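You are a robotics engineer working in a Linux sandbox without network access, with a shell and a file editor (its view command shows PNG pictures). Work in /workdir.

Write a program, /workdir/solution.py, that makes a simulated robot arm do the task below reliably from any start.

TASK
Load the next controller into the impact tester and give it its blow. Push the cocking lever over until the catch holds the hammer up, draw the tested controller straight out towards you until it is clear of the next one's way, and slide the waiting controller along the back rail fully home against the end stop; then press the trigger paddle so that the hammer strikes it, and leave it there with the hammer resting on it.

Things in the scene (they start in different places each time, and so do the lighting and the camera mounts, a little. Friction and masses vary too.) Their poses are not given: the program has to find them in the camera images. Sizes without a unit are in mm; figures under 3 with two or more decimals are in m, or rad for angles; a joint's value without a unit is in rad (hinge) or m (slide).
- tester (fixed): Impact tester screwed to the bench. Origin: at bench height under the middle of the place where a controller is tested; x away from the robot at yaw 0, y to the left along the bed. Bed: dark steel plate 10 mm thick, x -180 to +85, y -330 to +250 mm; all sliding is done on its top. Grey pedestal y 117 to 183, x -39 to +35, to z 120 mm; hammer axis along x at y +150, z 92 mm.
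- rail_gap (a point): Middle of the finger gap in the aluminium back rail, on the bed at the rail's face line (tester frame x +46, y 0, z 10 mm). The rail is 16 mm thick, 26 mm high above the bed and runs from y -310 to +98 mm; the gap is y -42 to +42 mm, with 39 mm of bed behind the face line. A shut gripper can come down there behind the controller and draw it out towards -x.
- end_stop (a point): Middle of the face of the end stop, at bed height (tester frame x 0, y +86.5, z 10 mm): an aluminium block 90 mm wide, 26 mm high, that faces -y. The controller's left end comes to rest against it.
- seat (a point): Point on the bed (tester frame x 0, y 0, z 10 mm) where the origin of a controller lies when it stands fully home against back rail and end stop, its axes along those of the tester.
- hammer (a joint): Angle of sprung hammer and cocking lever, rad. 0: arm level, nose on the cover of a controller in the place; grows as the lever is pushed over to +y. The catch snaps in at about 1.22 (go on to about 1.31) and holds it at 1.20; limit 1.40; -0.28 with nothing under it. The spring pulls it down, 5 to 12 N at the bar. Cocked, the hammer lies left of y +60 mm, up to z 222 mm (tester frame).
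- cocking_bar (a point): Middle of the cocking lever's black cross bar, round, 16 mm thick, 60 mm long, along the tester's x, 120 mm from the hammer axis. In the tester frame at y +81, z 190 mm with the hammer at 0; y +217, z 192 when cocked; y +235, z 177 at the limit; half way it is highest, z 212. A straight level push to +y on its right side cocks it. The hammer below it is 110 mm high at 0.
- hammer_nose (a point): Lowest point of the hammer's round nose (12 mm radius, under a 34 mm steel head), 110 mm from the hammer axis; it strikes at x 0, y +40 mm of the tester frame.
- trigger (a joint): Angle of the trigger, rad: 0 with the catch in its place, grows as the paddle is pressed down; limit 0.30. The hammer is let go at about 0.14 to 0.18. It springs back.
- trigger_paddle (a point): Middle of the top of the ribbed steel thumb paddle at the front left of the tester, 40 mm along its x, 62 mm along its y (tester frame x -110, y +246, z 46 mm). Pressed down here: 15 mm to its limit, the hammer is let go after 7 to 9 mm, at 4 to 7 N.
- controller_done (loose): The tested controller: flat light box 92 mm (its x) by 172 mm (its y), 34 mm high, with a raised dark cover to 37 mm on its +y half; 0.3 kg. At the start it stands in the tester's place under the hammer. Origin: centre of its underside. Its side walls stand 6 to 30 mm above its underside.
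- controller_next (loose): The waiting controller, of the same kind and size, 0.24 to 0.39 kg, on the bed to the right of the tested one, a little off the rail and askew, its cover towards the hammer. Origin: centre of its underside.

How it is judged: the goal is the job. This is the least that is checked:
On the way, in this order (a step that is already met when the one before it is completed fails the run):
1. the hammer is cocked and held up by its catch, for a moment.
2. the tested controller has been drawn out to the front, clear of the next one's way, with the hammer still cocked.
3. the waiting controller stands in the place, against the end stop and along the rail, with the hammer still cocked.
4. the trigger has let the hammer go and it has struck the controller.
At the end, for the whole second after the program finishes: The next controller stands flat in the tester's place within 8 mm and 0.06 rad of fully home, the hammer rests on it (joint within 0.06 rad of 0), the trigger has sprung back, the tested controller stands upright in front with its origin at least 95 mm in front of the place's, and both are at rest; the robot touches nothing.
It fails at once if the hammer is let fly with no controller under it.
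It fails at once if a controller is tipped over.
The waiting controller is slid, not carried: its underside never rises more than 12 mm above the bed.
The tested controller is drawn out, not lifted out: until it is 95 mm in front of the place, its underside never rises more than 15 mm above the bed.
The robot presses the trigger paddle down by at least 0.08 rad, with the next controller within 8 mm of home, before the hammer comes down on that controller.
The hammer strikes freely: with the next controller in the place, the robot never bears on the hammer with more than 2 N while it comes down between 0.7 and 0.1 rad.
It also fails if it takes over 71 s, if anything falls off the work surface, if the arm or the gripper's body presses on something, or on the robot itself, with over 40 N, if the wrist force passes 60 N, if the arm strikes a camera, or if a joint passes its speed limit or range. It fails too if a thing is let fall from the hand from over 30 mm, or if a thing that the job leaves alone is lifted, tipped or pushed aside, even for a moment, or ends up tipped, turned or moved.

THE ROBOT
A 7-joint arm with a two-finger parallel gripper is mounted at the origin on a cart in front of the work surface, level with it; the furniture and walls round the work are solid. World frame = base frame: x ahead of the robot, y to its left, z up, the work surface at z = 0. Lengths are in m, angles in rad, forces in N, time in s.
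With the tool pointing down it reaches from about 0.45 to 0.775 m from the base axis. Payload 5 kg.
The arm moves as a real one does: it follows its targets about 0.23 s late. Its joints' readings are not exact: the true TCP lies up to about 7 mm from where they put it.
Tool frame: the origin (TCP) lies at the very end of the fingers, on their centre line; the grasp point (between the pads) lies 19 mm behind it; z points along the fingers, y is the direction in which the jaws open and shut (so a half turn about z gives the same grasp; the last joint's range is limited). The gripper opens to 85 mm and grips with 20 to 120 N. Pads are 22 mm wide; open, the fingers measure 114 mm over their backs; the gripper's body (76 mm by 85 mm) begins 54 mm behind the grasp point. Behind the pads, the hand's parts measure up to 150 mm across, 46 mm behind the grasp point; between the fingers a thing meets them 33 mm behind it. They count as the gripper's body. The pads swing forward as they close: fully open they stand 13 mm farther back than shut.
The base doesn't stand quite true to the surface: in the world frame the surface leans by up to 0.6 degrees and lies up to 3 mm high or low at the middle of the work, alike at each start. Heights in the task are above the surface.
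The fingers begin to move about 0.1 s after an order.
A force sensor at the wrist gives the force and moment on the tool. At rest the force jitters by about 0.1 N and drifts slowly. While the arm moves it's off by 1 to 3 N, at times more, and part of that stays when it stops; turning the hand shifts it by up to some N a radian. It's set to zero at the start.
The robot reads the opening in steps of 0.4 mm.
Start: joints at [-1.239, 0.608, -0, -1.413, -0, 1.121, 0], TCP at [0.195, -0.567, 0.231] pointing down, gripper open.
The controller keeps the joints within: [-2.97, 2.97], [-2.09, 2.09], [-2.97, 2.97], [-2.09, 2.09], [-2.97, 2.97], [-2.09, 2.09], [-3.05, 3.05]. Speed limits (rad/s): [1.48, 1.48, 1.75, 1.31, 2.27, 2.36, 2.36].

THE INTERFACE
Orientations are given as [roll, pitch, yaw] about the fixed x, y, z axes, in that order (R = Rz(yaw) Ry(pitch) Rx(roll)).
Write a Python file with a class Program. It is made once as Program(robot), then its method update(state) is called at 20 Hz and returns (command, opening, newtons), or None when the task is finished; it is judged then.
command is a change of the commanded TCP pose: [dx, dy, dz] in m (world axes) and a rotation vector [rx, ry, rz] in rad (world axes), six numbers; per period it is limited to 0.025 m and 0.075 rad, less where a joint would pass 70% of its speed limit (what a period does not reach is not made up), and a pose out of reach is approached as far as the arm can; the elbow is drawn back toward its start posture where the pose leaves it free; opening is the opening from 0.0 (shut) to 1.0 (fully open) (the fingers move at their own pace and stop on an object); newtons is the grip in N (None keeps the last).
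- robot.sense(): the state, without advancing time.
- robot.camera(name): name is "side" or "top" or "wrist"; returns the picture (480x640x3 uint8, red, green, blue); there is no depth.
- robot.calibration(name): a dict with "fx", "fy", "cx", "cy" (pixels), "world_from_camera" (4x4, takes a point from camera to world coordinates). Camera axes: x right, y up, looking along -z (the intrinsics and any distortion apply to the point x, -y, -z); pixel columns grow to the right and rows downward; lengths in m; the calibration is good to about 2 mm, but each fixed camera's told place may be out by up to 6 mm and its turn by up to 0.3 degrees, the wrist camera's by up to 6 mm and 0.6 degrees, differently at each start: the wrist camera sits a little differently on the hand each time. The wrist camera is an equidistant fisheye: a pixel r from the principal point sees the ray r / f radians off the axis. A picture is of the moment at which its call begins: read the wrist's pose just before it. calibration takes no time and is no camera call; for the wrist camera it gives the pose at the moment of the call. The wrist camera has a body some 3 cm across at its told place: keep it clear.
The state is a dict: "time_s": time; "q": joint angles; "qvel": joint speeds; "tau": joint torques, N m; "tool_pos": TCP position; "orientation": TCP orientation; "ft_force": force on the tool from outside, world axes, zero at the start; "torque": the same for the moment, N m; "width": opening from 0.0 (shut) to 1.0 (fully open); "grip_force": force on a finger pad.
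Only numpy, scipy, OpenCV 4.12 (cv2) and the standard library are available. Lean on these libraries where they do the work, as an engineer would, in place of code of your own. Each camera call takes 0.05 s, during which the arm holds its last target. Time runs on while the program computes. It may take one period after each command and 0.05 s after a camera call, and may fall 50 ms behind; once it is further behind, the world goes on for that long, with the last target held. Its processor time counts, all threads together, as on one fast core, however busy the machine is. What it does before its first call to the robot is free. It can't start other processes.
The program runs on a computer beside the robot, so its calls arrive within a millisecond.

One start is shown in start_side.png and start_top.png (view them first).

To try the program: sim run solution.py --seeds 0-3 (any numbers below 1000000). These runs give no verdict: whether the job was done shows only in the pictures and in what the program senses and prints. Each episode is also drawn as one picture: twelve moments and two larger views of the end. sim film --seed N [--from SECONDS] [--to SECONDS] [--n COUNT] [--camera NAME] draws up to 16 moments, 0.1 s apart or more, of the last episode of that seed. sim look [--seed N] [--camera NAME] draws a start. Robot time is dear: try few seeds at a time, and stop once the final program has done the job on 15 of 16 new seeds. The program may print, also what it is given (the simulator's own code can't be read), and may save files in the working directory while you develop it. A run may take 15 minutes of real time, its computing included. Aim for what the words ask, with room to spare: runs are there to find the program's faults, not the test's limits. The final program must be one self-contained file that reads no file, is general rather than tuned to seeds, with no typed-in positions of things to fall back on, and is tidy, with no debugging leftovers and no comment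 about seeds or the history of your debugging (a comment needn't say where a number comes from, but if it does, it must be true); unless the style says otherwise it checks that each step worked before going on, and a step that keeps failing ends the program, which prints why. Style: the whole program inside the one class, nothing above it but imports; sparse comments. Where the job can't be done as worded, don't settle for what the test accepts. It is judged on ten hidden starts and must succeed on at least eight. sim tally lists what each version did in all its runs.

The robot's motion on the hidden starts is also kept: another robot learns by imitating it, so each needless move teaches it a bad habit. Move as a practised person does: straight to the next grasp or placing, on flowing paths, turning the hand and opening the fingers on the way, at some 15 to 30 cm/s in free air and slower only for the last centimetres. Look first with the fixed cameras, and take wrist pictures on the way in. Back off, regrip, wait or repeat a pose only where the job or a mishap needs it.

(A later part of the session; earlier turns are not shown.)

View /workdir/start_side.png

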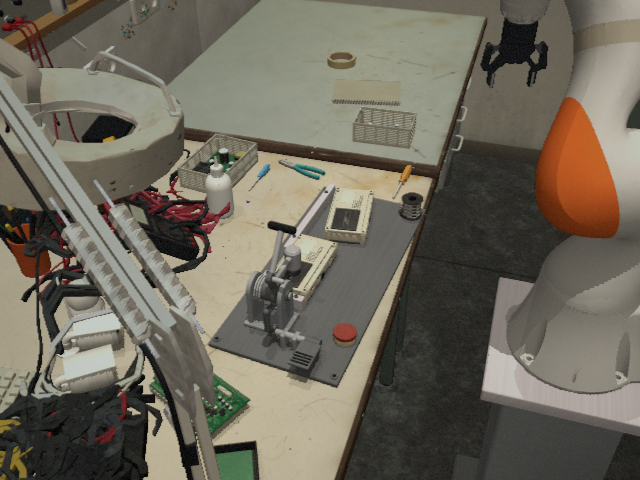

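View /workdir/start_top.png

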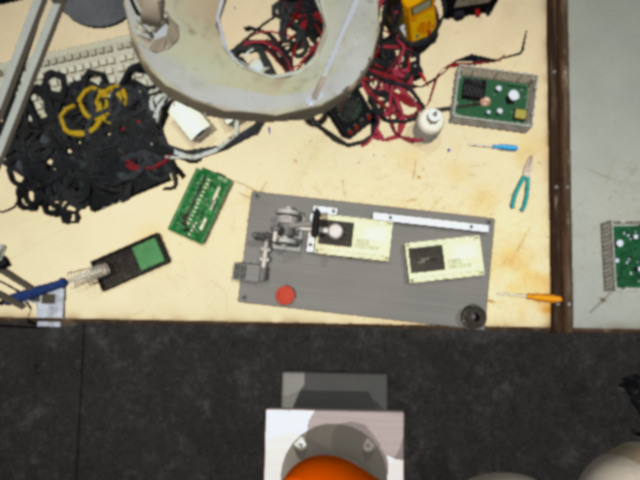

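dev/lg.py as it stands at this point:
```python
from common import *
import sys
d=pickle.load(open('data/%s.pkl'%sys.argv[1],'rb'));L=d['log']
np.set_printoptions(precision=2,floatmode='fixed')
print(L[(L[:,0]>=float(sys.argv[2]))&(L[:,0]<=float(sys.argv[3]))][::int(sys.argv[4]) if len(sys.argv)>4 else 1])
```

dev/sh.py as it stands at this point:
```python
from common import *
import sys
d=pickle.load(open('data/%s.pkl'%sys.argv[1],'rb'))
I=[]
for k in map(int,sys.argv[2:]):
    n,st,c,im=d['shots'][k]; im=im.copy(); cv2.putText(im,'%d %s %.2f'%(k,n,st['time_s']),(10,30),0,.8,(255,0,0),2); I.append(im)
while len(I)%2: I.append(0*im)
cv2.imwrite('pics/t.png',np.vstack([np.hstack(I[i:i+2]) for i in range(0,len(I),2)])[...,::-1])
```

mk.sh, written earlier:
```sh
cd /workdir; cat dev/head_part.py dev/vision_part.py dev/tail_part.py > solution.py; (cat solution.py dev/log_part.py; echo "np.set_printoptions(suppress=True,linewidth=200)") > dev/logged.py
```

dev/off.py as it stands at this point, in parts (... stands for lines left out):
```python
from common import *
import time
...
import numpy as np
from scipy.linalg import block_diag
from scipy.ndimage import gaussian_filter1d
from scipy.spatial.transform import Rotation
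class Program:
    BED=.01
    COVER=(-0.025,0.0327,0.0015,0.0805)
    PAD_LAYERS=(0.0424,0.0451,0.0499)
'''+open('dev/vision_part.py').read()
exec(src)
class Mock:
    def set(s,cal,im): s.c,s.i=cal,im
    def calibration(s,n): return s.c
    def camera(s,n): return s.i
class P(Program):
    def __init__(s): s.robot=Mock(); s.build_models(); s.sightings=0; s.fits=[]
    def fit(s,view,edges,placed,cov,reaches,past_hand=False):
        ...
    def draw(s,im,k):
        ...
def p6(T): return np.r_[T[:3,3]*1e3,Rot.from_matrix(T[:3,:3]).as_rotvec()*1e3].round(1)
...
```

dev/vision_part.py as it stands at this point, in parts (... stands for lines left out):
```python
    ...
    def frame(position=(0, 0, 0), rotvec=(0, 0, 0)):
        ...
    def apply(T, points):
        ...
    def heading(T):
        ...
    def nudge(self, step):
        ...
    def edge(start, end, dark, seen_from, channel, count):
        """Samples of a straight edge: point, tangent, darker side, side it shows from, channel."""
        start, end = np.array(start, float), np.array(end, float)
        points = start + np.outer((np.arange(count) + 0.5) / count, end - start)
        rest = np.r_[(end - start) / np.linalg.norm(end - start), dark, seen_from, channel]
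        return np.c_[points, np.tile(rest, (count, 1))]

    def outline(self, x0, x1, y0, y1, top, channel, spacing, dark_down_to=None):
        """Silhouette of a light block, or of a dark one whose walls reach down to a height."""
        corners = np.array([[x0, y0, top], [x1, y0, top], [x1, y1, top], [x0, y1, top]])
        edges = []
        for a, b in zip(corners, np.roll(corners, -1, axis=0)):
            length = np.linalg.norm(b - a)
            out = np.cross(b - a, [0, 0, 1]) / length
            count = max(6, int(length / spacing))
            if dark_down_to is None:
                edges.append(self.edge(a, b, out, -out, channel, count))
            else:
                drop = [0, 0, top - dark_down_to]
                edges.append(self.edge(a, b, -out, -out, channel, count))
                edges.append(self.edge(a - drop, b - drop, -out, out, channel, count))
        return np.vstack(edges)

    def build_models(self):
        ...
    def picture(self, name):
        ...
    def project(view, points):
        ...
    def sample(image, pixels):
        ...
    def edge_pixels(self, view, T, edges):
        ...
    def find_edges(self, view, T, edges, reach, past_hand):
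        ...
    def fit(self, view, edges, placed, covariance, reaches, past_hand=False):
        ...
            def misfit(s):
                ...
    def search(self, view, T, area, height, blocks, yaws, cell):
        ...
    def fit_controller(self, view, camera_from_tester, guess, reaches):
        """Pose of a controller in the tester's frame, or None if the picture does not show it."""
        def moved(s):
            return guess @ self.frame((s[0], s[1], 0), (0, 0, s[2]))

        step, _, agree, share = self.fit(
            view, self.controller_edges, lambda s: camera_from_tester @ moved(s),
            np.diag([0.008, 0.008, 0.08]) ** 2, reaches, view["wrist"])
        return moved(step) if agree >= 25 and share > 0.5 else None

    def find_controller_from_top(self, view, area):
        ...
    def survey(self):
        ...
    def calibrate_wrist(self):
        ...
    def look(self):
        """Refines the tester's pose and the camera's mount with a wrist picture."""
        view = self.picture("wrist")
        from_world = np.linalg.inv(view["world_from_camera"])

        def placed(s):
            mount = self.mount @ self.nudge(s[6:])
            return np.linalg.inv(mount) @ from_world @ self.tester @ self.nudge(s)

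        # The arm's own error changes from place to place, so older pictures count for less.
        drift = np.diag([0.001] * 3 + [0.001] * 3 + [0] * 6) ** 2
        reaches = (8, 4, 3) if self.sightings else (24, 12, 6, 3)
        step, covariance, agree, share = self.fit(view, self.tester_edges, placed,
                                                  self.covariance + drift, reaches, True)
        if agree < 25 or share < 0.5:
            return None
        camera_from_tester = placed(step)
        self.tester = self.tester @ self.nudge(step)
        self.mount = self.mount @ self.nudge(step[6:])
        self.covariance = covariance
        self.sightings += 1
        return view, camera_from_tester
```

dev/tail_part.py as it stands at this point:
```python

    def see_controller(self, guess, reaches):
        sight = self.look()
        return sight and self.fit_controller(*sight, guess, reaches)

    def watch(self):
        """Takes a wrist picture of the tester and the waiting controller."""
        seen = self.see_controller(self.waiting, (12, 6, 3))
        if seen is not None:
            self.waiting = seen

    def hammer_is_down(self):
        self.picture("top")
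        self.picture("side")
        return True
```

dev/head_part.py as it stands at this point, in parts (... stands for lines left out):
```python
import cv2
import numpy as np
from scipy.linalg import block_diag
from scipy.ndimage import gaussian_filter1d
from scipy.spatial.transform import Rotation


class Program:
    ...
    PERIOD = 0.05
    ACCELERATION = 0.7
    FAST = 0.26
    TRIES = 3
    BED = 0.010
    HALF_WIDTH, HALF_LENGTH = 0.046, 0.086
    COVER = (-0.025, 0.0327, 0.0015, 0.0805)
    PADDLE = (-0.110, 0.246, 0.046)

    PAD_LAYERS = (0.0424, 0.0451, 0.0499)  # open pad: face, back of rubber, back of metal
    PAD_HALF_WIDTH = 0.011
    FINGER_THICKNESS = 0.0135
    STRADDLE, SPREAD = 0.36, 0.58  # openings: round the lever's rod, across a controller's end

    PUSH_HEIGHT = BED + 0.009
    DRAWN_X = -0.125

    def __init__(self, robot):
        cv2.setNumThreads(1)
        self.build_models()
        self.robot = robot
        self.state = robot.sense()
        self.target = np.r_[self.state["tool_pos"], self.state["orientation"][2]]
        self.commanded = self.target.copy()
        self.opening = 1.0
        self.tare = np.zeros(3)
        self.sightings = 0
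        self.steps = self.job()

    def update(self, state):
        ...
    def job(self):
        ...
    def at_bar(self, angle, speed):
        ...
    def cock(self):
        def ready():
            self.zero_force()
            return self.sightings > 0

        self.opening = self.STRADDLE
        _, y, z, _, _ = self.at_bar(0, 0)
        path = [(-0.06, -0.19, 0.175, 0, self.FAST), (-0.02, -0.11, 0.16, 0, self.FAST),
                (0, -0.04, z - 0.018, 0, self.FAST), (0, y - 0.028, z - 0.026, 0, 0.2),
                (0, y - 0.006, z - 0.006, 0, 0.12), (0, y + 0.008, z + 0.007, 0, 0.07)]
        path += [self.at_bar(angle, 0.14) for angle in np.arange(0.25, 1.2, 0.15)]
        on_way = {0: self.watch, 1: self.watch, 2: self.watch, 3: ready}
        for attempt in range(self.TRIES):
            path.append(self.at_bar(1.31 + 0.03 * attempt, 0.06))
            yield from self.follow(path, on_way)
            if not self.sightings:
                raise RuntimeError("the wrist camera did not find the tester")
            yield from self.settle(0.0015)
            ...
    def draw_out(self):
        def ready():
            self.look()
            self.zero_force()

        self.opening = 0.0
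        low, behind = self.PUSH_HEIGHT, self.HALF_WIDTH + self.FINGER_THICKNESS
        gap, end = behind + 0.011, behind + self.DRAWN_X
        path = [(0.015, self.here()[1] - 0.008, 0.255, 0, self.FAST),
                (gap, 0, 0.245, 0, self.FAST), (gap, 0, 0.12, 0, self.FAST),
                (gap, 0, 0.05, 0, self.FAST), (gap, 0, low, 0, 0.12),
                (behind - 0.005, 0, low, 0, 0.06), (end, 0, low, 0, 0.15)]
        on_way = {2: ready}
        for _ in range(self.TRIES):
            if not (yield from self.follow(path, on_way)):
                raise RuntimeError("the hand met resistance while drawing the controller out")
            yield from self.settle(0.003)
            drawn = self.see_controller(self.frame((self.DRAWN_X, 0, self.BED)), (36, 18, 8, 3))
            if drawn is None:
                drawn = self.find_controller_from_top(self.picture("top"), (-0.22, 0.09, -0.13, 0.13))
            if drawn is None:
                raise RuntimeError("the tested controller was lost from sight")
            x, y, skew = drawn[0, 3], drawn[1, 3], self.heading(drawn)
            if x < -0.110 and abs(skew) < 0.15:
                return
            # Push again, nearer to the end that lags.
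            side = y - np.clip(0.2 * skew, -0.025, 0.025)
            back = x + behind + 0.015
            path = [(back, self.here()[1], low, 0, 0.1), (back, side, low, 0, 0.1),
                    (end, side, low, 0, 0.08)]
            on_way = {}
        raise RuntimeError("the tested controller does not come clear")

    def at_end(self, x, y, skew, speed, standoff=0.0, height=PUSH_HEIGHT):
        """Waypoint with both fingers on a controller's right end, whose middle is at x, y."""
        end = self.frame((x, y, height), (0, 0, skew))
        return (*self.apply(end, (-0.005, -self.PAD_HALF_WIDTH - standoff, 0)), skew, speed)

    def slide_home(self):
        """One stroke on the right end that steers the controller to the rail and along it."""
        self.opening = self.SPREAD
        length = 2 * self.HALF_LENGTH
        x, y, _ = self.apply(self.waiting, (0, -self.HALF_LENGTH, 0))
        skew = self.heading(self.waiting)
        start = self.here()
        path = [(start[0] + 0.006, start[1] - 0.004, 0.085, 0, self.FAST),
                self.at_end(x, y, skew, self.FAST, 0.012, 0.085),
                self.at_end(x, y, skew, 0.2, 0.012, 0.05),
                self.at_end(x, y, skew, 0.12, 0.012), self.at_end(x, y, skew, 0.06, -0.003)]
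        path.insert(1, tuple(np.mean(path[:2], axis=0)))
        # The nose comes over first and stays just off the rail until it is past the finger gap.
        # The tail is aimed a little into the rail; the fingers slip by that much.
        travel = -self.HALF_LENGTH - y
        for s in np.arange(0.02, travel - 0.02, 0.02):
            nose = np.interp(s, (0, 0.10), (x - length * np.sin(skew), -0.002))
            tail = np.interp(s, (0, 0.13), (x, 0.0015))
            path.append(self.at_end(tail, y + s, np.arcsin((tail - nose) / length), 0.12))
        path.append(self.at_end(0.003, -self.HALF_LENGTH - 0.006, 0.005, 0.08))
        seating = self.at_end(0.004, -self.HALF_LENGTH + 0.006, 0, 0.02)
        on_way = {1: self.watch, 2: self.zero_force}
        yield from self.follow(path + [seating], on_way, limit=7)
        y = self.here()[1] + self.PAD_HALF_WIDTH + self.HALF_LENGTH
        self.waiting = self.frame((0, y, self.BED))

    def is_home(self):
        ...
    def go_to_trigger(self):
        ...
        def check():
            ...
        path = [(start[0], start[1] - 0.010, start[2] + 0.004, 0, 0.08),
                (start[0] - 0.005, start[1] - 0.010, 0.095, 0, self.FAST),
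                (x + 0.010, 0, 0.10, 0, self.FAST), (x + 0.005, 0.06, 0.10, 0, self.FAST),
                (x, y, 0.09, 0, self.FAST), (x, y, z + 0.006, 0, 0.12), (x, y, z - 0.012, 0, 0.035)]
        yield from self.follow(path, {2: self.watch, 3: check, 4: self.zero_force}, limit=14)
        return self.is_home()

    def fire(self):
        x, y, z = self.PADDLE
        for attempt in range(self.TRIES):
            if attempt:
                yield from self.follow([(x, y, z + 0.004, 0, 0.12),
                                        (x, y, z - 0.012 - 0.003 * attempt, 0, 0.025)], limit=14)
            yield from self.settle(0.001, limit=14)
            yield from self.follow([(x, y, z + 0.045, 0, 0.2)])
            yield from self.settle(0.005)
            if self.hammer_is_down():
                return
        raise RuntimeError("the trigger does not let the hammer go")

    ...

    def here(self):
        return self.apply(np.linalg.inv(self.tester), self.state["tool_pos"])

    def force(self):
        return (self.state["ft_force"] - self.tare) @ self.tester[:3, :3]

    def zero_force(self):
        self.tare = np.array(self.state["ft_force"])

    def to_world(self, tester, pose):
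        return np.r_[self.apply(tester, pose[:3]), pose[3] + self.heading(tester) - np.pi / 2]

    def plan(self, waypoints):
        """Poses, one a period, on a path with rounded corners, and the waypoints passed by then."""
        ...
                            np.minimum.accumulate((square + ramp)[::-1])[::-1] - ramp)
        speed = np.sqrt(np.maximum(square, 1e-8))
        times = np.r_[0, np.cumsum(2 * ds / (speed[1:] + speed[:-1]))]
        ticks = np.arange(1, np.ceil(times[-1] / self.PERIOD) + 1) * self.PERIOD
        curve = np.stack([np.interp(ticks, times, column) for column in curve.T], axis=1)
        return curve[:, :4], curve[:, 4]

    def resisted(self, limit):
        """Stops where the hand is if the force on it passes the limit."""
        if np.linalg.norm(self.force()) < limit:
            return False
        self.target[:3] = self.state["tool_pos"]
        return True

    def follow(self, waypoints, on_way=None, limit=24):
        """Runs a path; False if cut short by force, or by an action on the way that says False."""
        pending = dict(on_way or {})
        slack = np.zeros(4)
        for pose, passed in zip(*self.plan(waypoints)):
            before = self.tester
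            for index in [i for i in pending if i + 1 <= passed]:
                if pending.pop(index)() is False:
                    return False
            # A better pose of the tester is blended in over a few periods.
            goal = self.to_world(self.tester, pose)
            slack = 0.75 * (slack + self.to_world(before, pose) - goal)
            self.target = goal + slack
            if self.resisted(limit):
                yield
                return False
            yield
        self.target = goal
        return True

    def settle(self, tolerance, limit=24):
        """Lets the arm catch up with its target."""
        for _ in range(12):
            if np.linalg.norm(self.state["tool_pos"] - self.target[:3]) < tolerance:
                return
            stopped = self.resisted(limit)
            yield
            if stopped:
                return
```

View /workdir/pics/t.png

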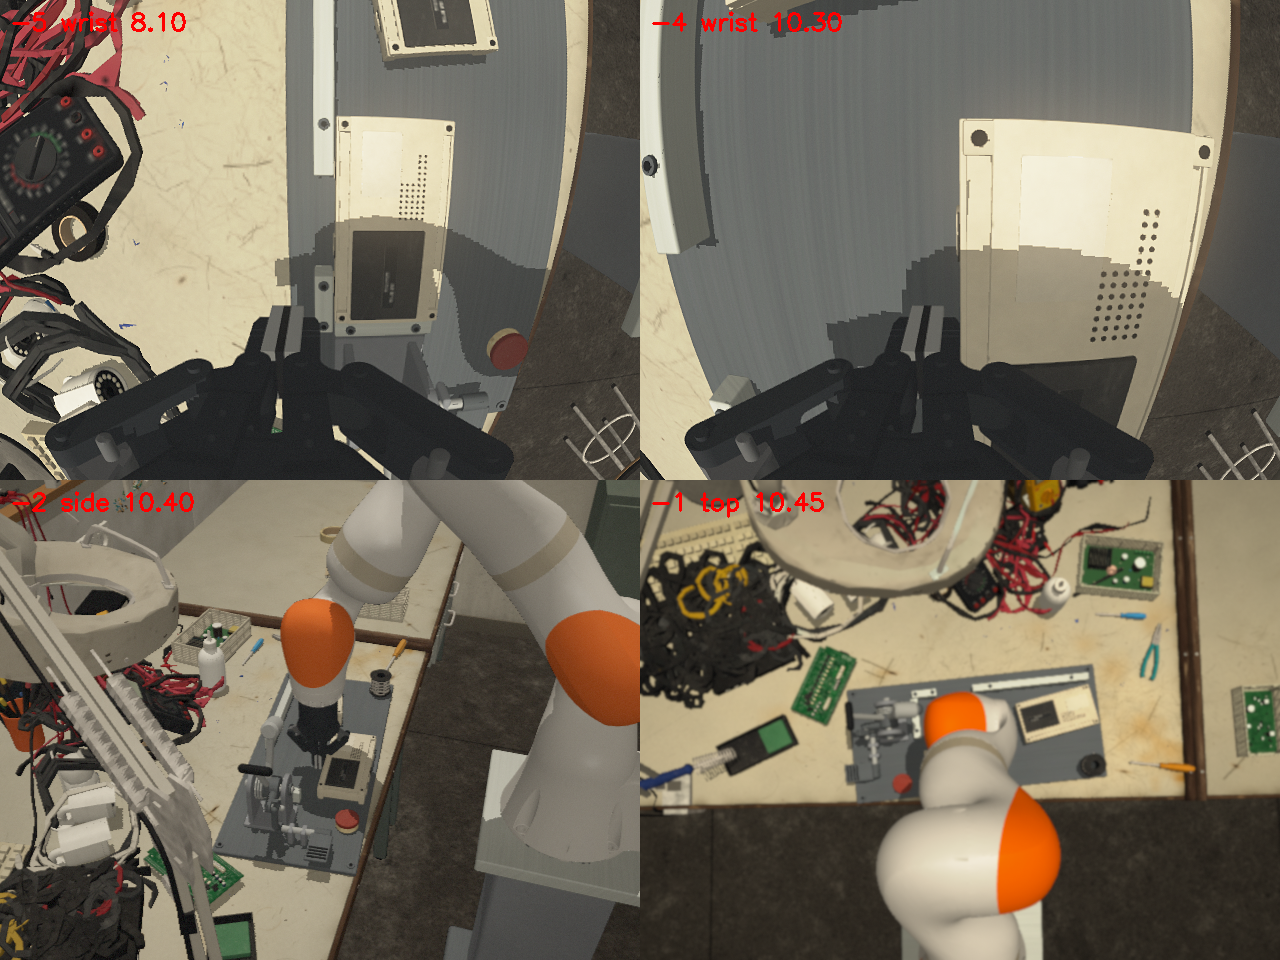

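```bash
cd /workdir; python3 - <<'E'
p='dev/vision_part.py';s=open(p).read()
a=s.index("    def outline");b=s.index("        pads = []")
s=s[:a]+'''    def outline(self, area, top, bottom, light, channel, spacing):
        """Silhouette of a block: top edges of the hidden walls, bottom edges of the shown ones."""
        x0, x1, y0, y1 = area
        corners = np.array([[x0, y0, top], [x1, y0, top], [x1, y1, top], [x0, y1, top]])
        edges = []
        for a, b in zip(corners, np.roll(corners, -1, axis=0)):
            length = np.linalg.norm(b - a)
            out = np.cross(b - a, [0, 0, 1]) / length
            dark, count = out if light else -out, max(6, int(length / spacing))
            edges.append(self.edge(a, b, dark, -out, channel, count))
            if bottom is not None:
                drop = [0, 0, top - bottom]
                edges.append(self.edge(a - drop, b - drop, dark, out, channel, count))
        return np.vstack(edges)

    def build_models(self):
        grey, warmth = 0, 1
        self.tester_edges = np.vstack([
            self.outline((-0.1792, 0.0842, -0.3292, 0.2492), self.BED, 0, False, warmth, 0.012),
            self.outline((0.046, 0.062, -0.310, -0.042), 0.036, None, True, grey, 0.012),
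            self.outline((0.046, 0.062, 0.042, 0.098), 0.036, None, True, grey, 0.012)])
        self.controller_edges = np.vstack([
            self.outline((-0.046, 0.046, -0.087, 0.087), 0.031, 0.006, True, warmth, 0.004),
            self.outline(self.COVER, 0.037, 0.034, False, grey, 0.004)])
'''+s[b:]
a=s.index("        if agree < 25 or share < 0.5:\n            return None\n        camera_from")
s=s[:a]+'''        if agree >= 25 and share > 0.6:
            self.tester = self.tester @ self.nudge(step)
            self.mount = self.mount @ self.nudge(step[6:])
            self.covariance = covariance
            self.sightings += 1
        return view, placed(np.zeros(12))
'''
s=s.replace("return moved(step) if agree >= 25 and share > 0.5 else None","return moved(step) if agree >= 28 and share > 0.45 else None")
open(p,'w').write(s)
p='dev/tail_part.py';s=open(p).read()
s=s.replace('''    def see_controller(self, guess, reaches):
        sight = self.look()
        return sight and self.fit_controller(*sight, guess, reaches)

''','').replace("self.see_controller(self.waiting,","self.fit_controller(*self.look(), self.waiting,")
open(p,'w').write(s)
p='dev/head_part.py';s=open(p).read()
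a=s.index("            drawn = self.see");b=s.index('''            if drawn is None:
                raise''')
s=s[:a]+'''            expected = self.frame((self.here()[0] - behind, 0, self.BED))
            drawn = self.fit_controller(*self.look(), expected, (36, 18, 8, 4))
'''+s[b:]
open(p,'w').write(s)
E
python3 dev/off.py | grep -v "^       " | cut -c1-170; sh dev/mk.sh; sim run dev/logged.py --seeds 1; cat $(ls -t data/r*.txt | head -1); python3 dev/lg.py r6789 10.3 30 2
```

```text
True [543.5  32.9  -0.2   0.1   0.   93.9] [ -28.  -228.   155.3] [(172, 0.97), (192, 0.97)] 0.061
True [ 554.1  -43.5   -0.2    0.     0.1 -102.5] [ -23.4 -207.4    3. ] [(181, 0.98), (198, 1.0)] 0.057
True [546.1 -38.9  -0.2   0.    0.  -85.8] [ -30.6 -213.7   49.3] [(172, 0.97), (193, 0.97)] 0.054
True [536.8 -52.4  -0.1   0.    0.1  23.4] [ -19.4 -226.   134.5] [(181, 0.98), (189, 0.95)] 0.062
True [552.9 -23.2  -0.2   0.1  -0.  -58.5] [ -34.7 -228.9   19. ] [(156, 0.88), (178, 0.9)] 0.067
True [554.1 -14.3  -0.2   0.1  -0.  -91.6] [ -14.8 -218.9  143.2] [(153, 0.86), (177, 0.89)] 0.053
True [549.6 -38.4  -0.2   0.1   0.  -22. ] [ -23.4 -226.4  238.8] [(174, 0.98), (187, 0.94)] 0.062
True [553.7  21.6  -0.2   0.    0.  -52.5] [ -19.7 -219.9   82.4] [(173, 0.97), (198, 1.0)] 0.055
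True [564.6 -40.3  -0.2   0.    0.   55.6] [ -44.6 -218.2   15. ] [(179, 0.97), (175, 0.88)] 0.057
True [542.7  25.5  -0.1   0.    0.   62. ] [ -39.4 -217.2   44.6] [(167, 0.94), (187, 0.94)] 0.056
[-0.58  1.52 -2.39  0.6   1.12 -0.89] [2.0218 2.5666 2.2505 0.1789 0.875  4.4246]
top [543.5  32.9  -0.2   0.1   0.   93.9] [ -28.  -228.   155.3]
[ 3.5  3.4 -2.1  0.6  1.2  0.1]
a (73, 0.95) [549.   17.5  -2.9  -0.7  -3.9  90.1] [ 3.3  3.5 -2.1 -0.6  0.2  0.5] [ -26.  -226.   159.8] None 0.012
b_mid (97, 0.96) [550.   17.9  -3.2  -1.4  -5.7  89.7] [ 3.4  3.5 -2.1 -0.4  0.5  0.1] [ -25.8 -226.7  161. ] [-2.   1.2  1.7] 0.009
b (90, 1.0) [552.3  18.7  -3.   -0.5 -10.   87.6] [ 3.8  3.4 -2.2  0.   2.5 -1.7] [ -25.3 -229.4  161.6] [-1.9 -1.2 -5.1] 0.009
c (80, 1.0) [552.1  18.9  -2.8   0.1 -11.8  87.8] [ 3.7  3.4 -2.2 -0.   2.3 -1.6] None [-1.8 -1.5 -3.2] 0.008
c2 (75, 1.0) [551.4  18.4  -2.8  -0.3 -12.2  87.1] [ 3.8  3.4 -2.2 -0.2  2.7 -2. ] [ -25.3 -228.5  161.4] [-1.6 -0.5 -4.6] 0.008
d (99, 0.82) [551.2  19.2  -2.5  -0.3  -9.8  87.4] [ 3.6  3.5 -2.2 -0.4  1.2 -1.9] [ -26.2 -226.7  160.6] [-2.  -0.5 -3.5] 0.011
e (71, 1.0) [548.9  19.1  -3.2  -2.4  -9.   86.5] [ 3.5  3.4 -2.3  0.   0.  -2.9] [ -25.3 -226.8  160.8] [-1.3  0.2  3.2] 0.008
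f (78, 0.94) [549.4  17.7  -2.8  -2.9  -9.3  87.4] [ 3.5  3.5 -2.4 -0.9 -0.1 -3. ] [ -25.4 -226.6  161. ] None 0.008
g (60, 1.0) [550.9  18.1  -2.7  -2.4 -10.7  86.3] [ 3.6  3.4 -2.4 -0.7  0.3 -3.9] [ -24.9 -229.   167.1] [-1.6 -0.6  0.3] 0.007
h_mid (62, 0.98) [550.3  18.1  -2.7  -2.4 -11.4  86.4] [ 3.6  3.4 -2.4 -0.6  0.3 -4. ] [ -25.2 -227.8  162.8] [-1.4  0.5  0.9] 0.006
h (71, 0.92) [549.4  17.8  -2.9  -2.6 -10.8  86.1] [ 3.6  3.4 -2.4 -0.7  0.5 -4.4] [ -25.3 -226.9  160.9] None 0.007
i (29, 0.91) [548.3  18.7  -2.9  -2.6 -10.8  85.1] [ 3.7  3.4 -2.4 -0.7  0.8 -4.9] None None 0.008
top [ 554.1  -43.5   -0.2    0.     0.1 -102.5] [ -23.4 -207.4    3. ]
[-2.6  4.3 -2.6  0.5 -0.6 -5. ]
a (72, 0.95) [ 553.3  -51.6   -3.2   -1.9   -5.3 -102.2] [-2.7  4.4 -2.7 -0.4 -1.3 -4.8] [ -26.1 -204.3    0.9] None 0.009
b_mid (94, 0.94) [ 553.7  -50.9   -3.3   -3.3   -8.5 -101.9] [-2.7  4.4 -2.7 -0.4 -1.4 -5. ] [ -25.9 -205.5    0.5] [-1.6  2.3  0.7] 0.008
b (91, 0.98) [ 555.   -50.    -2.5   -2.7  -14.  -103. ] [-2.5  4.5 -2.7 -0.8 -0.6 -5.9] [ -25.6 -208.3    1.4] [-1.2 -0.4 -1. ] 0.008
c (79, 0.98) [ 554.7  -49.6   -2.3   -2.7  -15.7 -102.7] [-2.6  4.5 -2.7 -1.1 -1.  -5.8] [ -25.3 -206.9    3.6] [-1.1 -0.8 -1.1] 0.007
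c2 (75, 1.0) [ 554.2  -50.    -2.4   -2.5  -16.1 -103.2] [-2.5  4.5 -2.7 -1.2 -0.7 -6. ] [ -25.5 -206.7    1.1] [-1.1  0.3  2.2] 0.007
d (109, 0.92) [ 553.7  -48.9   -2.4   -1.5  -12.3 -102. ] [-2.9  4.6 -2.7 -1.7 -3.4 -5.8] [ -26.  -208.5    0.2] [-1.5  0.2 -3.3] 0.008
e (72, 1.0) [ 551.6  -49.1   -2.7   -3.8  -10.9 -102.3] [-3.1  4.5 -2.7 -0.9 -5.2 -6.5] [ -25.2 -205.7   -0.6] [-0.7  1.1 -0.1] 0.007
f (76, 0.93) [ 552.   -50.6   -2.3   -4.3  -10.7 -101.4] [-3.1  4.6 -2.8 -1.8 -5.2 -6.5] [ -25.3 -205.6    0.7] None 0.008
g (70, 1.0) [ 553.2  -50.2   -2.1   -3.8  -12.3 -101.9] [-3.1  4.5 -2.8 -1.6 -5.  -7.2] [ -25.3 -208.2    5.6] [-1.2  0.9 -4.4] 0.007
h_mid (62, 0.97) [ 552.7  -50.2   -2.2   -3.6  -12.9 -101.8] [-3.1  4.5 -2.8 -1.5 -5.  -7.3] [ -25.4 -206.4    2. ] [-0.9  1.3 -2.6] 0.007
h (69, 0.92) [ 551.7  -50.5   -2.5   -3.6  -12.2 -101.8] [-3.   4.5 -2.8 -1.6 -4.7 -7.6] [ -25.2 -205.6    0. ] None 0.007
i (27, 0.87) [ 551.   -49.6   -2.3   -3.8  -11.8 -103. ] [-3.   4.5 -2.8 -1.6 -4.5 -8. ] None None 0.007
seed 1: ran (17.6 s)
  peaks (forces smoothed over 0.04 s; joint_speed as a share of its limit): {'wrist_N': 43.8, 'joint_speed': 0.41}
  printed:
    r6789
seed 1 drawn, picture: /workdir/pics/film_15_1.png
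1 run
0.00    ctrl (192, 0.97) [ -28.  -228.   155.3]
2.15 look (70, 0.97) [548.7  18.2  -1.7  -2.3   0.6  89.8] at [-118. -238.  185.]
2.15    ctrl (155, 0.99) [ -25.8 -226.6  164.4]
2.60 look (86, 0.93) [549.7  18.1  -3.2  -3.7  -3.8  89.5] at [ -53. -164.  173.]
2.60    ctrl (175, 0.88) [ -25.8 -226.8  163.1]
2.95 look (75, 1.0) [550.4  18.6  -3.3  -3.1  -6.3  89.9] at [-19. -99. 159.]
2.95    ctrl (153, 0.99) [ -25.6 -227.5  164.3]
5.35 follow True [  0.3 199.4 172.9] [ 0.7 -5.5  4.9]
5.65 settle [  0.3 206.8 167.9] [ 1.  -5.1  5.1]
6.10 follow True [  0.1 194.2 176.5] [-0.6  0.4  0.2]
6.20 settle [  0.1 189.6 179.7] [-0.5  0.5  0.3]
8.10 look (88, 0.99) [551.5  17.7  -3.3  -2.7  -8.9  88.8] at [ 70.   3. 183.]
10.05 follow True [-48.   -0.1  18.9] [ 1.   0.4 -0.1]
10.30 settle [-62.8  -0.   19. ] [ 0.9 -0.1 -1.7]
10.30 look (16, 0.4) [551.5  17.7  -3.3  -2.7  -8.9  88.8] at [-63.  -0.  19.]
10.30    ctrl (34, 0.54) [-122.5   -0.9    2.9]
11.50 look (52, 0.93) [550.2  17.5  -3.1  -4.   -7.4  88.6] at [ -41. -104.   84.]
11.50    ctrl (145, 1.0) [ -25.7 -226.5  163.6]
15.70 follow True [ -1.3 -94.4  19. ] [-1.7 -1.3 -0.4]
15.85 follow False [ -1.1 -93.8  19.3] [ -1.3 -13.1   6.3]
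15.85 settle [ -1.1 -93.8  19.3] [ -1.3 -13.1   6.3]
16.10 follow False [ -2.  -92.7  20. ] [ -1.6 -42.9   1.1]
16.10 settle [ -2.  -92.7  20. ] [ -1.6 -42.9   1.1]
16.10 final top: next, done
16.10    ctrl (149, 0.75) [ 0.9  0.7 30.9]
16.10    ctrl (105, 0.53) [-139.5   -1.7   10.2]
[[  10.30  -62.77   -0.04   18.99  -65.38   -0.06   19.93    0.94   -0.13   -1.66   -0.00   -0.00    0.08]
 [  10.45  -64.64   -0.03   19.09  -64.47   -0.48   26.81    1.02    0.36   -1.71   -0.00   -0.00    0.03]
 [  10.55  -64.98   -0.09   20.46  -62.63   -1.33   40.67    1.32   -0.03   -2.84    0.16    0.00    0.09]
 [  10.65  -64.56   -0.39   25.44  -60.14   -2.90   59.10    1.10    0.12   -3.09    0.33    0.00    0.22]
 [  10.75  -63.21   -1.05   35.55  -57.63   -8.65   73.15    0.29    0.61   -2.41    0.51    0.00    0.37]
 [  10.85  -61.11   -2.71   49.11  -55.18  -19.18   81.63   -0.21    1.45   -0.89    0.58    0.00    0.42]
 [  10.95  -58.76   -7.03   62.34  -52.64  -35.22   84.96    0.70    1.46    0.01    0.58    0.00    0.41]
 [  11.05  -56.31  -15.17   72.67  -49.70  -57.31   85.00   -0.16    1.23    0.10    0.58    0.01    0.42]
 [  11.15  -53.74  -28.02   79.04  -46.27  -83.07   85.00    0.62    1.31   -1.02    0.58    0.01    0.53]
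 [  11.25  -50.78  -46.03   82.27  -42.85 -108.85   85.00    0.95    1.35   -0.54    0.58    0.02    0.66]
 [  11.35  -47.45  -67.89   83.78  -39.43 -134.62   85.00    1.04    1.49   -1.28    0.58    0.03    0.75]
 [  11.45  -44.00  -91.82   84.46  -36.00 -160.40   85.00    0.81    0.06   -1.55    0.58    0.04    0.79]
 [  11.60  -37.76 -128.57   84.35  -31.87 -186.18   84.70    0.10   -0.96   -1.36    0.58    0.06    0.69]
 [  11.70  -35.28 -149.21   84.46  -28.76 -211.95   84.83    0.24    0.72   -2.02    0.58    0.07    0.69]
 [  11.80  -32.55 -171.30   84.59  -25.51 -237.72   84.91    1.07    1.10   -1.32    0.58    0.08    0.75]
 [  11.90  -29.51 -195.14   84.71  -22.18 -263.49   84.95    0.60    1.15   -0.17    0.58    0.10    0.81]
 [  12.00  -26.30 -220.04   84.83  -18.82 -289.20   84.97    1.81   -0.50   -1.86    0.58    0.11    0.85]
 [  12.10  -23.00 -245.42   84.90  -16.02 -310.54   84.98    2.16    1.12   -2.64    0.58    0.12    0.87]
 [  12.20  -19.76 -270.44   84.94  -14.12 -324.97   84.23    1.20    0.47   -0.81    0.58    0.13    0.84]
 [  12.30  -17.08 -292.84   84.90  -13.06 -333.00   78.85    0.55   -0.55    0.44    0.58    0.14    0.72]
 [  12.40  -15.11 -310.50   83.84  -12.68 -335.89   67.71    0.29   -1.25    1.09    0.58    0.15    0.54]
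 [  12.50  -13.84 -322.75   79.95  -12.68 -335.90   52.06   -0.29   -0.53    1.50    0.58    0.16    0.37]
 [  12.60  -13.10 -329.79   71.72  -12.69 -335.90   39.93    0.01   -0.19    1.03    0.58    0.16    0.29]
 [  12.70  -12.78 -333.20   60.42  -12.69 -335.90   28.04   -0.26   -0.14    1.08    0.58    0.16    0.27]
 [  12.80  -12.62 -334.78   48.50  -13.02 -333.88   20.75    0.27   -0.04    0.18    0.58    0.16    0.26]
 [  12.90  -12.64 -335.16   37.07  -13.93 -328.38   19.00    1.05    0.10   -0.46    0.58    0.16    0.23]
 [  13.00  -13.03 -333.81   28.40  -14.56 -322.42   19.00   -0.03   -0.83   -0.37    0.58    0.16    0.17]
 [  13.10  -13.58 -330.33   23.41  -14.32 -314.53   19.00   -0.12    0.13   -0.48    0.58    0.16    0.17]
 [  13.20  -14.04 -325.39   20.96  -12.99 -302.67   19.00   -0.33   -0.38    0.17    0.58    0.16    0.22]
 [  13.30  -13.94 -318.36   19.88  -11.95 -290.72   19.00   -0.37   -1.52    1.05    0.58    0.15    0.32]
 [  13.40  -13.23 -308.91   19.40  -10.98 -278.76   19.00   -0.34   -1.28    0.38    0.58    0.14    0.40]
 [  13.50  -12.32 -298.13   19.18  -10.01 -266.79   19.00   -0.79   -0.80    0.58    0.58    0.12    0.43]
 [  13.60  -11.35 -286.69   19.09   -9.04 -254.83   19.00   -0.57   -1.23    0.51    0.58    0.10    0.45]
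 [  13.70  -10.40 -274.96   19.04   -8.06 -242.87   19.00   -0.68   -1.09   -0.26    0.58    0.09    0.45]
 [  13.80   -9.42 -263.10   19.03   -7.08 -230.91   19.00   -0.44   -1.47    0.59    0.58    0.07    0.45]
 [  13.90   -8.45 -251.19   19.02   -5.98 -218.97   19.00   -0.43   -0.89    0.63    0.58    0.05    0.45]
 [  14.00   -7.46 -239.24   19.02   -4.78 -207.03   19.00   -0.79   -1.11    0.63    0.58    0.03    0.42]
 [  14.10   -6.39 -227.31   19.02   -3.90 -195.06   19.00   -1.11   -0.71    0.85    0.58    0.02    0.36]
 [  14.20   -5.30 -215.37   19.03   -3.40 -183.07   19.00   -0.55   -0.96    1.35    0.58    0.02    0.32]
 [  14.30   -4.38 -203.44   19.02   -3.28 -171.07   19.00   -0.71   -1.04    0.71    0.58    0.02    0.31]
 [  14.40   -3.71 -191.45   19.02   -3.28 -159.07   19.00   -0.35   -0.62    0.46    0.58    0.02    0.31]
 [  14.50   -3.33 -179.43   19.01   -3.28 -147.07   19.00   -1.15    0.05   -0.67    0.58    0.02    0.31]
 [  14.60   -3.14 -167.44   19.01   -3.28 -135.07   19.00   -0.33   -0.64    0.03    0.58    0.02    0.32]
 [  14.70   -3.05 -155.46   19.03   -3.12 -123.85   19.00   -0.14   -1.04    0.49    0.58    0.02    0.32]
 [  14.80   -3.00 -143.51   19.02   -2.77 -115.82   19.00   -0.53   -0.78    0.53    0.58    0.02    0.31]
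 [  14.90   -2.88 -132.46   19.03   -2.26 -107.83   19.00   -0.73   -0.80    0.62    0.58    0.02    0.28]
 [  15.00   -2.67 -122.82   19.03   -1.91 -102.85   19.00   -0.56   -1.22    1.05    0.58    0.02    0.26]
 [  15.10   -2.35 -114.42   19.03   -1.77 -100.85   19.00   -1.10   -1.08    0.86    0.58    0.01    0.22]
 [  15.20   -2.01 -108.20   19.06   -1.62  -98.86   19.00   -0.87   -0.73    0.07    0.58    0.01    0.15]
 [  15.30   -1.87 -104.08   19.02   -1.46  -96.86   19.00   -1.24   -0.41    0.27    0.58    0.01    0.10]
 [  15.40   -1.73 -101.11   19.02   -1.30  -94.87   19.00   -1.10   -0.86    0.43    0.58    0.00    0.08]
 [  15.50   -1.62  -98.67   19.00   -1.15  -92.87   19.00   -1.34   -1.09   -0.25    0.58    0.00    0.07]
 [  15.60   -1.47  -96.47   19.00   -1.03  -91.44   19.00   -1.75   -1.17   -0.25    0.58    0.00    0.06]
 [  15.70   -1.32  -94.43   18.99   -1.02  -91.90   19.27   -1.72   -1.26   -0.38    0.58    0.00    0.05]
 [  15.80   -1.24  -93.74   19.05   -1.24  -93.74   19.05   -2.80  -14.70   -0.82    0.58    0.00    0.03]
 [  15.90   -0.93  -93.93   19.47   -2.29  -90.45   19.75   -1.55  -11.04    4.85    0.43   -0.00    0.02]
 [  16.00   -1.14  -93.74   19.49   -5.43  -80.65   21.82   -1.23  -14.54    3.56    0.25   -0.00    0.03]
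 [  16.10   -2.04  -92.67   20.05   -1.45  -93.37   19.68   -1.60  -42.95    1.15    0.08   -0.00    0.13]]
```

```bash
cd /workdir; python3 - <<'E'
p='dev/head_part.py';s=open(p).read()
def rep(a,b,n=1):
    global s
    assert s.count(a)>=1,a
    s=s.replace(a,b)
rep("import cv2\n","from functools import partial\n\nimport cv2\n")
rep("        self.tare = np.zeros(3)\n","        self.guard(24)\n")
rep('''            self.zero_force()
            return self.sightings > 0
''','''            if not self.sightings:
                raise RuntimeError("the wrist camera did not find the tester")
            self.guard(24)
''')
rep('''            if not self.sightings:
                raise RuntimeError("the wrist camera did not find the tester")
            yield from self.settle(0.0015)''','''            yield from self.settle(0.002)''')
rep('''            self.look()
            self.zero_force()

        self.opening = 0.0
''','''            self.look()
            self.guard(15)

''')
rep("on_way = {2: ready}","on_way = {0: partial(self.set_opening, 0), 2: ready}")
rep("        self.opening = self.SPREAD\n","")
rep("(start[0] + 0.006, start[1] - 0.004, 0.085, 0, self.FAST),","(start[0] + 0.012, start[1] - 0.006, 0.085, 0, self.FAST),")
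a=s.index("        path.append(self.at_end(0.003");b=s.index("    def fire(self)")
s=s[:a]+'''        path += [self.at_end(0.003, -self.HALF_LENGTH - 0.008, 0.005, 0.1),
                 self.at_end(0.0035, -self.HALF_LENGTH - 0.002, 0, 0.04),
                 self.at_end(0.004, -self.HALF_LENGTH + 0.007, 0, 0.007)]
        on_way = {0.15: partial(self.set_opening, self.SPREAD), 1: self.watch,
                  2: partial(self.guard, 12), len(path) - 2: partial(self.guard, 3.5)}
        if (yield from self.follow(path, on_way)):
            yield from self.settle(0.0005)
        y = self.here()[1] + self.FINGERS_TO_END + self.HALF_LENGTH
        self.waiting = self.frame((0, y, self.BED))

    def is_home(self):
        return (np.linalg.norm(self.waiting[:2, 3]) < 0.005
                and abs(self.heading(self.waiting)) < 0.035)

    def go_to_trigger(self):
        """Heads for the paddle and presses it, unless a look on the way shows the controller off."""
        def check():
            self.watch()
            return self.is_home()

        self.limit = 35
        start = self.here()
        x, y, z = self.PADDLE
        path = [(start[0], start[1] - 0.014, start[2] + 0.003, 0, 0.1),
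                (start[0] - 0.005, start[1] - 0.014, 0.095, 0, self.FAST),
                (x + 0.010, 0, 0.10, 0, self.FAST), (x + 0.005, 0.06, 0.10, 0, self.FAST),
                (x, y, 0.09, 0, self.FAST), (x, y, z + 0.006, 0, 0.12), (x, y, z - 0.012, 0, 0.035)]
        on_way = {1: partial(self.set_opening, 0), 2: self.watch, 3: check,
                  4: partial(self.guard, 14)}
        finished = yield from self.follow(path, on_way)
        if not finished and self.is_home() and np.linalg.norm(self.here() - self.PADDLE) > 0.02:
            raise RuntimeError("the hand met resistance on its way to the trigger")
        return self.is_home()

'''+s[b:]
rep("0, 0.025)], limit=14)","0, 0.025)])")
rep("self.settle(0.001, limit=14)\n","self.settle(0.001)\n            self.limit = 35\n")
rep("            if attempt:\n","            if attempt:\n                self.guard(14)\n")
rep('''    def zero_force(self):
        self.tare = np.array(self.state["ft_force"])
''','''    def guard(self, limit):
        """From now on the hand stops if the force on it changes by the limit."""
        self.tare, self.limit = np.array(self.state["ft_force"]), limit

    def set_opening(self, opening):
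        self.opening = opening
''')
rep('''    def resisted(self, limit):
        """Stops where the hand is if the force on it passes the limit."""
        if np.linalg.norm(self.force()) < limit:
            return False
        self.target[:3] = self.state["tool_pos"]
''','''    def resisted(self):
        """Gives way to the force on the hand if it has passed the limit."""
        force = self.state["ft_force"] - self.tare
        if np.linalg.norm(force) < self.limit:
            return False
        self.target[:3] = self.state["tool_pos"] + 0.002 * force / np.linalg.norm(force)
''')
rep(", limit=24)",")");rep("self.resisted(limit)","self.resisted()")
rep("(-0.005, -self.PAD_HALF_WIDTH - standoff, 0)","(-0.005, -self.FINGERS_TO_END - standoff, 0)")
rep("    FINGER_THICKNESS = 0.0135\n","    FINGER_THICKNESS = 0.0135\n    FINGERS_TO_END = 0.0085  # from the TCP to the end of a controller that the fingers push\n")
rep("np.sin(skew), -0.002))","np.sin(skew), -0.003))")
open(p,'w').write(s)
E
sh dev/mk.sh; sim run dev/logged.py --seeds 1; tail -n +14 $(ls -t data/r*.txt | head -1); python3 dev/lg.py r6789 14.8 30 2; python3 dev/sh.py r6789 -7 -6 -5 -4 -3 -1
```

View /workdir/pics/t.png

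```text
seed 1: ran (21.15 s)
  peaks (forces smoothed over 0.04 s; joint_speed as a share of its limit): {'wrist_N': 16.89, 'joint_speed': 0.43}
  printed:
    r6789
seed 1 drawn, picture: /workdir/pics/film_16_1.png
1 run
10.30 settle [-62.8  -0.   19. ] [ 1.  -0.1 -1.7]
10.30 look (16, 0.4) [551.5  17.7  -3.3  -2.7  -8.9  88.8] at [-63.  -0.  19.]
10.30    ctrl (34, 0.54) [-122.5   -0.9    2.9]
11.50 look (53, 0.95) [550.1  17.5  -3.1  -4.   -7.4  88.5] at [ -37. -106.   84.]
11.50    ctrl (147, 1.0) [ -25.7 -226.5  163.3]
15.70 follow False [ -1.4 -93.9  19. ] [ -1.  -10.4  -1.1]
16.90 look (53, 0.85) [550.7  18.7  -2.8  -3.6  -7.4  88.2] at [-54. -53.  97.]
16.90    ctrl (42, 0.74) [-0.3  2.9  0.3]
17.25 look (52, 0.84) [551.1  18.9  -2.4  -3.1  -8.4  87.8] at [-94.   9.  99.]
17.25    ctrl (115, 0.88) [ 0.1  1.5 -2.7]
18.90 follow False [-109.9  246.1   45.1] [-3.9  0.7 17.5]
18.95 settle [-110.   246.1   44.1] [-0.2 -1.2 -1.9]
19.50 follow True [-109.9  246.2   78.6] [-0.6 -0.8  0.9]
19.65 settle [-109.9  246.1   86.9] [-0.6 -1.1  0.3]
19.65 final top: next, done
19.65    ctrl (189, 0.95) [-1.2 -1.1 -4.7]
19.65    ctrl (198, 1.0) [-124.5   -1.8   -3.3]
[[  14.80   -2.98 -138.87   19.02   -2.42 -109.05   19.00   -0.51   -0.77    0.50    0.58    0.03    0.32]
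 [  14.90   -2.79 -127.43   19.03   -1.93 -102.16   19.00   -0.74   -0.91    0.59    0.58    0.02    0.32]
 [  15.00   -2.44 -117.03   19.02   -1.63  -98.17   19.00   -0.51   -0.76    0.87    0.58    0.02    0.29]
 [  15.10   -2.10 -108.86   19.03   -1.45  -95.41   19.00    0.00    0.00    0.00    0.58    0.01    0.22]
 [  15.20   -1.81 -102.87   19.02   -1.40  -94.71   19.00    0.16    0.42   -0.82    0.58    0.01    0.16]
 [  15.30   -1.66  -98.92   18.99   -1.36  -94.01   19.00   -0.23    0.89   -0.75    0.58    0.00    0.09]
 [  15.40   -1.54  -96.59   18.99   -1.32  -93.32   19.00    0.38    0.44   -0.36    0.58    0.00    0.06]
 [  15.50   -1.48  -95.13   18.99   -1.28  -92.62   19.00    0.08    0.05   -0.50    0.58    0.00    0.04]
 [  15.60   -1.44  -94.15   18.99   -1.25  -91.92   19.00   -0.46   -3.30   -0.59    0.58    0.00    0.03]
 [  15.70   -1.41  -93.89   19.02   -1.60  -96.88   18.98   -0.95  -10.38   -1.09    0.58   -0.00    0.02]
 [  15.80   -1.49  -94.32   18.98   -1.50 -103.36   20.88   -0.22   -1.52   -0.15    0.58   -0.00    0.04]
 [  15.90   -1.48  -96.09   19.23   -1.71 -107.72   26.28    0.75    1.64   -0.94    0.58    0.00    0.09]
 [  16.00   -1.54 -100.25   20.76   -2.49 -107.89   37.75    0.85    0.54   -0.92    0.58    0.00    0.13]
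 [  16.10   -1.79 -103.98   25.01   -3.75 -107.89   56.09    0.58    0.50   -1.66    0.58   -0.00    0.17]
 [  16.20   -2.33 -106.04   33.79   -6.21 -106.41   73.43    0.17    1.16   -1.62    0.58   -0.00    0.29]
 [  16.30   -3.23 -106.94   47.23  -11.65 -101.11   86.00    0.93    1.37   -0.87    0.58   -0.00    0.37]
 [  16.40   -5.17 -106.09   62.20  -20.20  -91.83   93.67    1.29    0.64   -0.12    0.58   -0.00    0.39]
 [  16.50   -9.28 -102.46   75.51  -31.82  -78.60   96.36    1.12    0.13   -0.19    0.51   -0.00    0.41]
 [  16.60  -16.03  -95.39   85.40  -47.54  -60.48   97.20    1.39    0.25   -0.06    0.34   -0.00    0.47]
 [  16.70  -25.78  -84.40   91.40  -64.57  -40.85   98.11    1.45    0.27   -0.09    0.16   -0.00    0.62]
 [  16.80  -38.59  -69.44   94.75  -81.55  -21.23   99.01    1.21    0.65   -0.18    0.00   -0.00    0.75]
 [  16.90  -54.10  -53.05   96.53  -94.94   -1.83   99.50    1.53    0.56   -0.51    0.00    0.00    0.82]
 [  17.05  -75.41  -27.38   98.32 -101.73   21.25   99.88    0.44    0.74   -0.55    0.00    0.00    0.65]
 [  17.15  -86.09  -10.74   99.04 -103.94   46.84   99.81    0.88    0.84   -0.72    0.00    0.00    0.66]
 [  17.25  -94.22    9.07   99.16 -105.56   72.82   98.88    0.04    0.31   -0.92    0.00    0.00    0.70]
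 [  17.40 -100.77   40.44   99.25 -106.24   98.88   97.74    0.30    0.15   -0.83    0.00    0.00    0.61]
 [  17.50 -102.90   60.67   98.92 -106.85  124.90   96.41    0.80    0.55   -0.80    0.00    0.00    0.68]
 [  17.60 -104.15   83.48   98.16 -107.51  150.88   95.06    0.27    0.69   -0.08    0.00    0.00    0.75]
 [  17.70 -104.94  107.92   97.13 -108.18  176.85   93.69    1.25    1.80   -0.83    0.00    0.00    0.78]
 [  17.80 -105.60  133.15   95.91 -108.85  202.55   92.32    0.52    0.84   -0.61    0.00    0.00    0.79]
 [  17.90 -106.25  158.76   94.63 -109.40  223.09   91.22    1.28    1.50   -0.37    0.00    0.00    0.79]
 [  18.00 -106.96  183.71   93.33 -109.75  236.59   88.82    0.79    1.70   -0.21    0.00    0.00    0.73]
 [  18.10 -107.76  205.61   92.00 -109.95  243.88   81.68    0.29   -0.29    0.15    0.00    0.00    0.60]
 [  18.20 -108.51  222.59   89.44 -110.00  246.00   70.11   -0.05   -0.07    0.78    0.00    0.00    0.44]
 [  18.30 -109.08  234.05   84.01 -110.00  246.00   58.59   -0.21    0.22    0.51    0.00    0.00    0.33]
 [  18.40 -109.46  240.46   75.56 -110.00  246.00   52.53    0.17   -0.84   -0.05    0.00    0.00    0.30]
 [  18.50 -109.71  243.54   66.26 -110.00  246.00   49.03   -0.80   -0.71   -0.03    0.00    0.00    0.25]
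 [  18.60 -109.84  244.93   58.83 -110.00  246.00   45.53   -0.79   -0.86   -0.46    0.00    0.00    0.19]
 [  18.70 -109.94  245.53   53.22 -110.00  246.00   42.03   -0.29   -1.12   -0.18    0.00    0.00    0.14]
 [  18.80 -109.96  245.81   48.75 -110.00  246.00   38.53   -0.32   -1.15   -0.18    0.00    0.00    0.12]
 [  18.90 -109.88  246.09   45.13 -110.32  246.16   47.08   -3.94    0.70   17.51    0.00    0.00    0.10]
 [  19.00 -110.13  245.90   44.36 -110.29  246.15   50.61   -0.22   -1.62    2.39    0.00   -0.00    0.04]
 [  19.10 -110.18  245.94   46.04 -110.22  246.11   61.11   -0.09   -1.77    0.39    0.00   -0.00    0.06]
 [  19.20 -110.27  246.01   49.76 -110.10  246.05   76.88   -0.65   -1.25   -1.11    0.00   -0.00    0.16]
 [  19.30 -110.23  246.07   57.61 -110.03  246.01   87.42   -0.65   -1.34   -1.35    0.00    0.00    0.29]
 [  19.40 -110.02  246.13   68.58 -110.00  246.00   90.99   -0.13   -1.72   -0.18    0.00   -0.00    0.32]
 [  19.50 -109.86  246.15   78.58 -110.00  246.00   91.00   -0.57   -0.84    0.90    0.00   -0.00    0.24]
 [  19.60 -109.82  246.12   85.01 -110.00  246.00   91.00   -0.56   -1.22    0.73    0.00   -0.00    0.13]]
```

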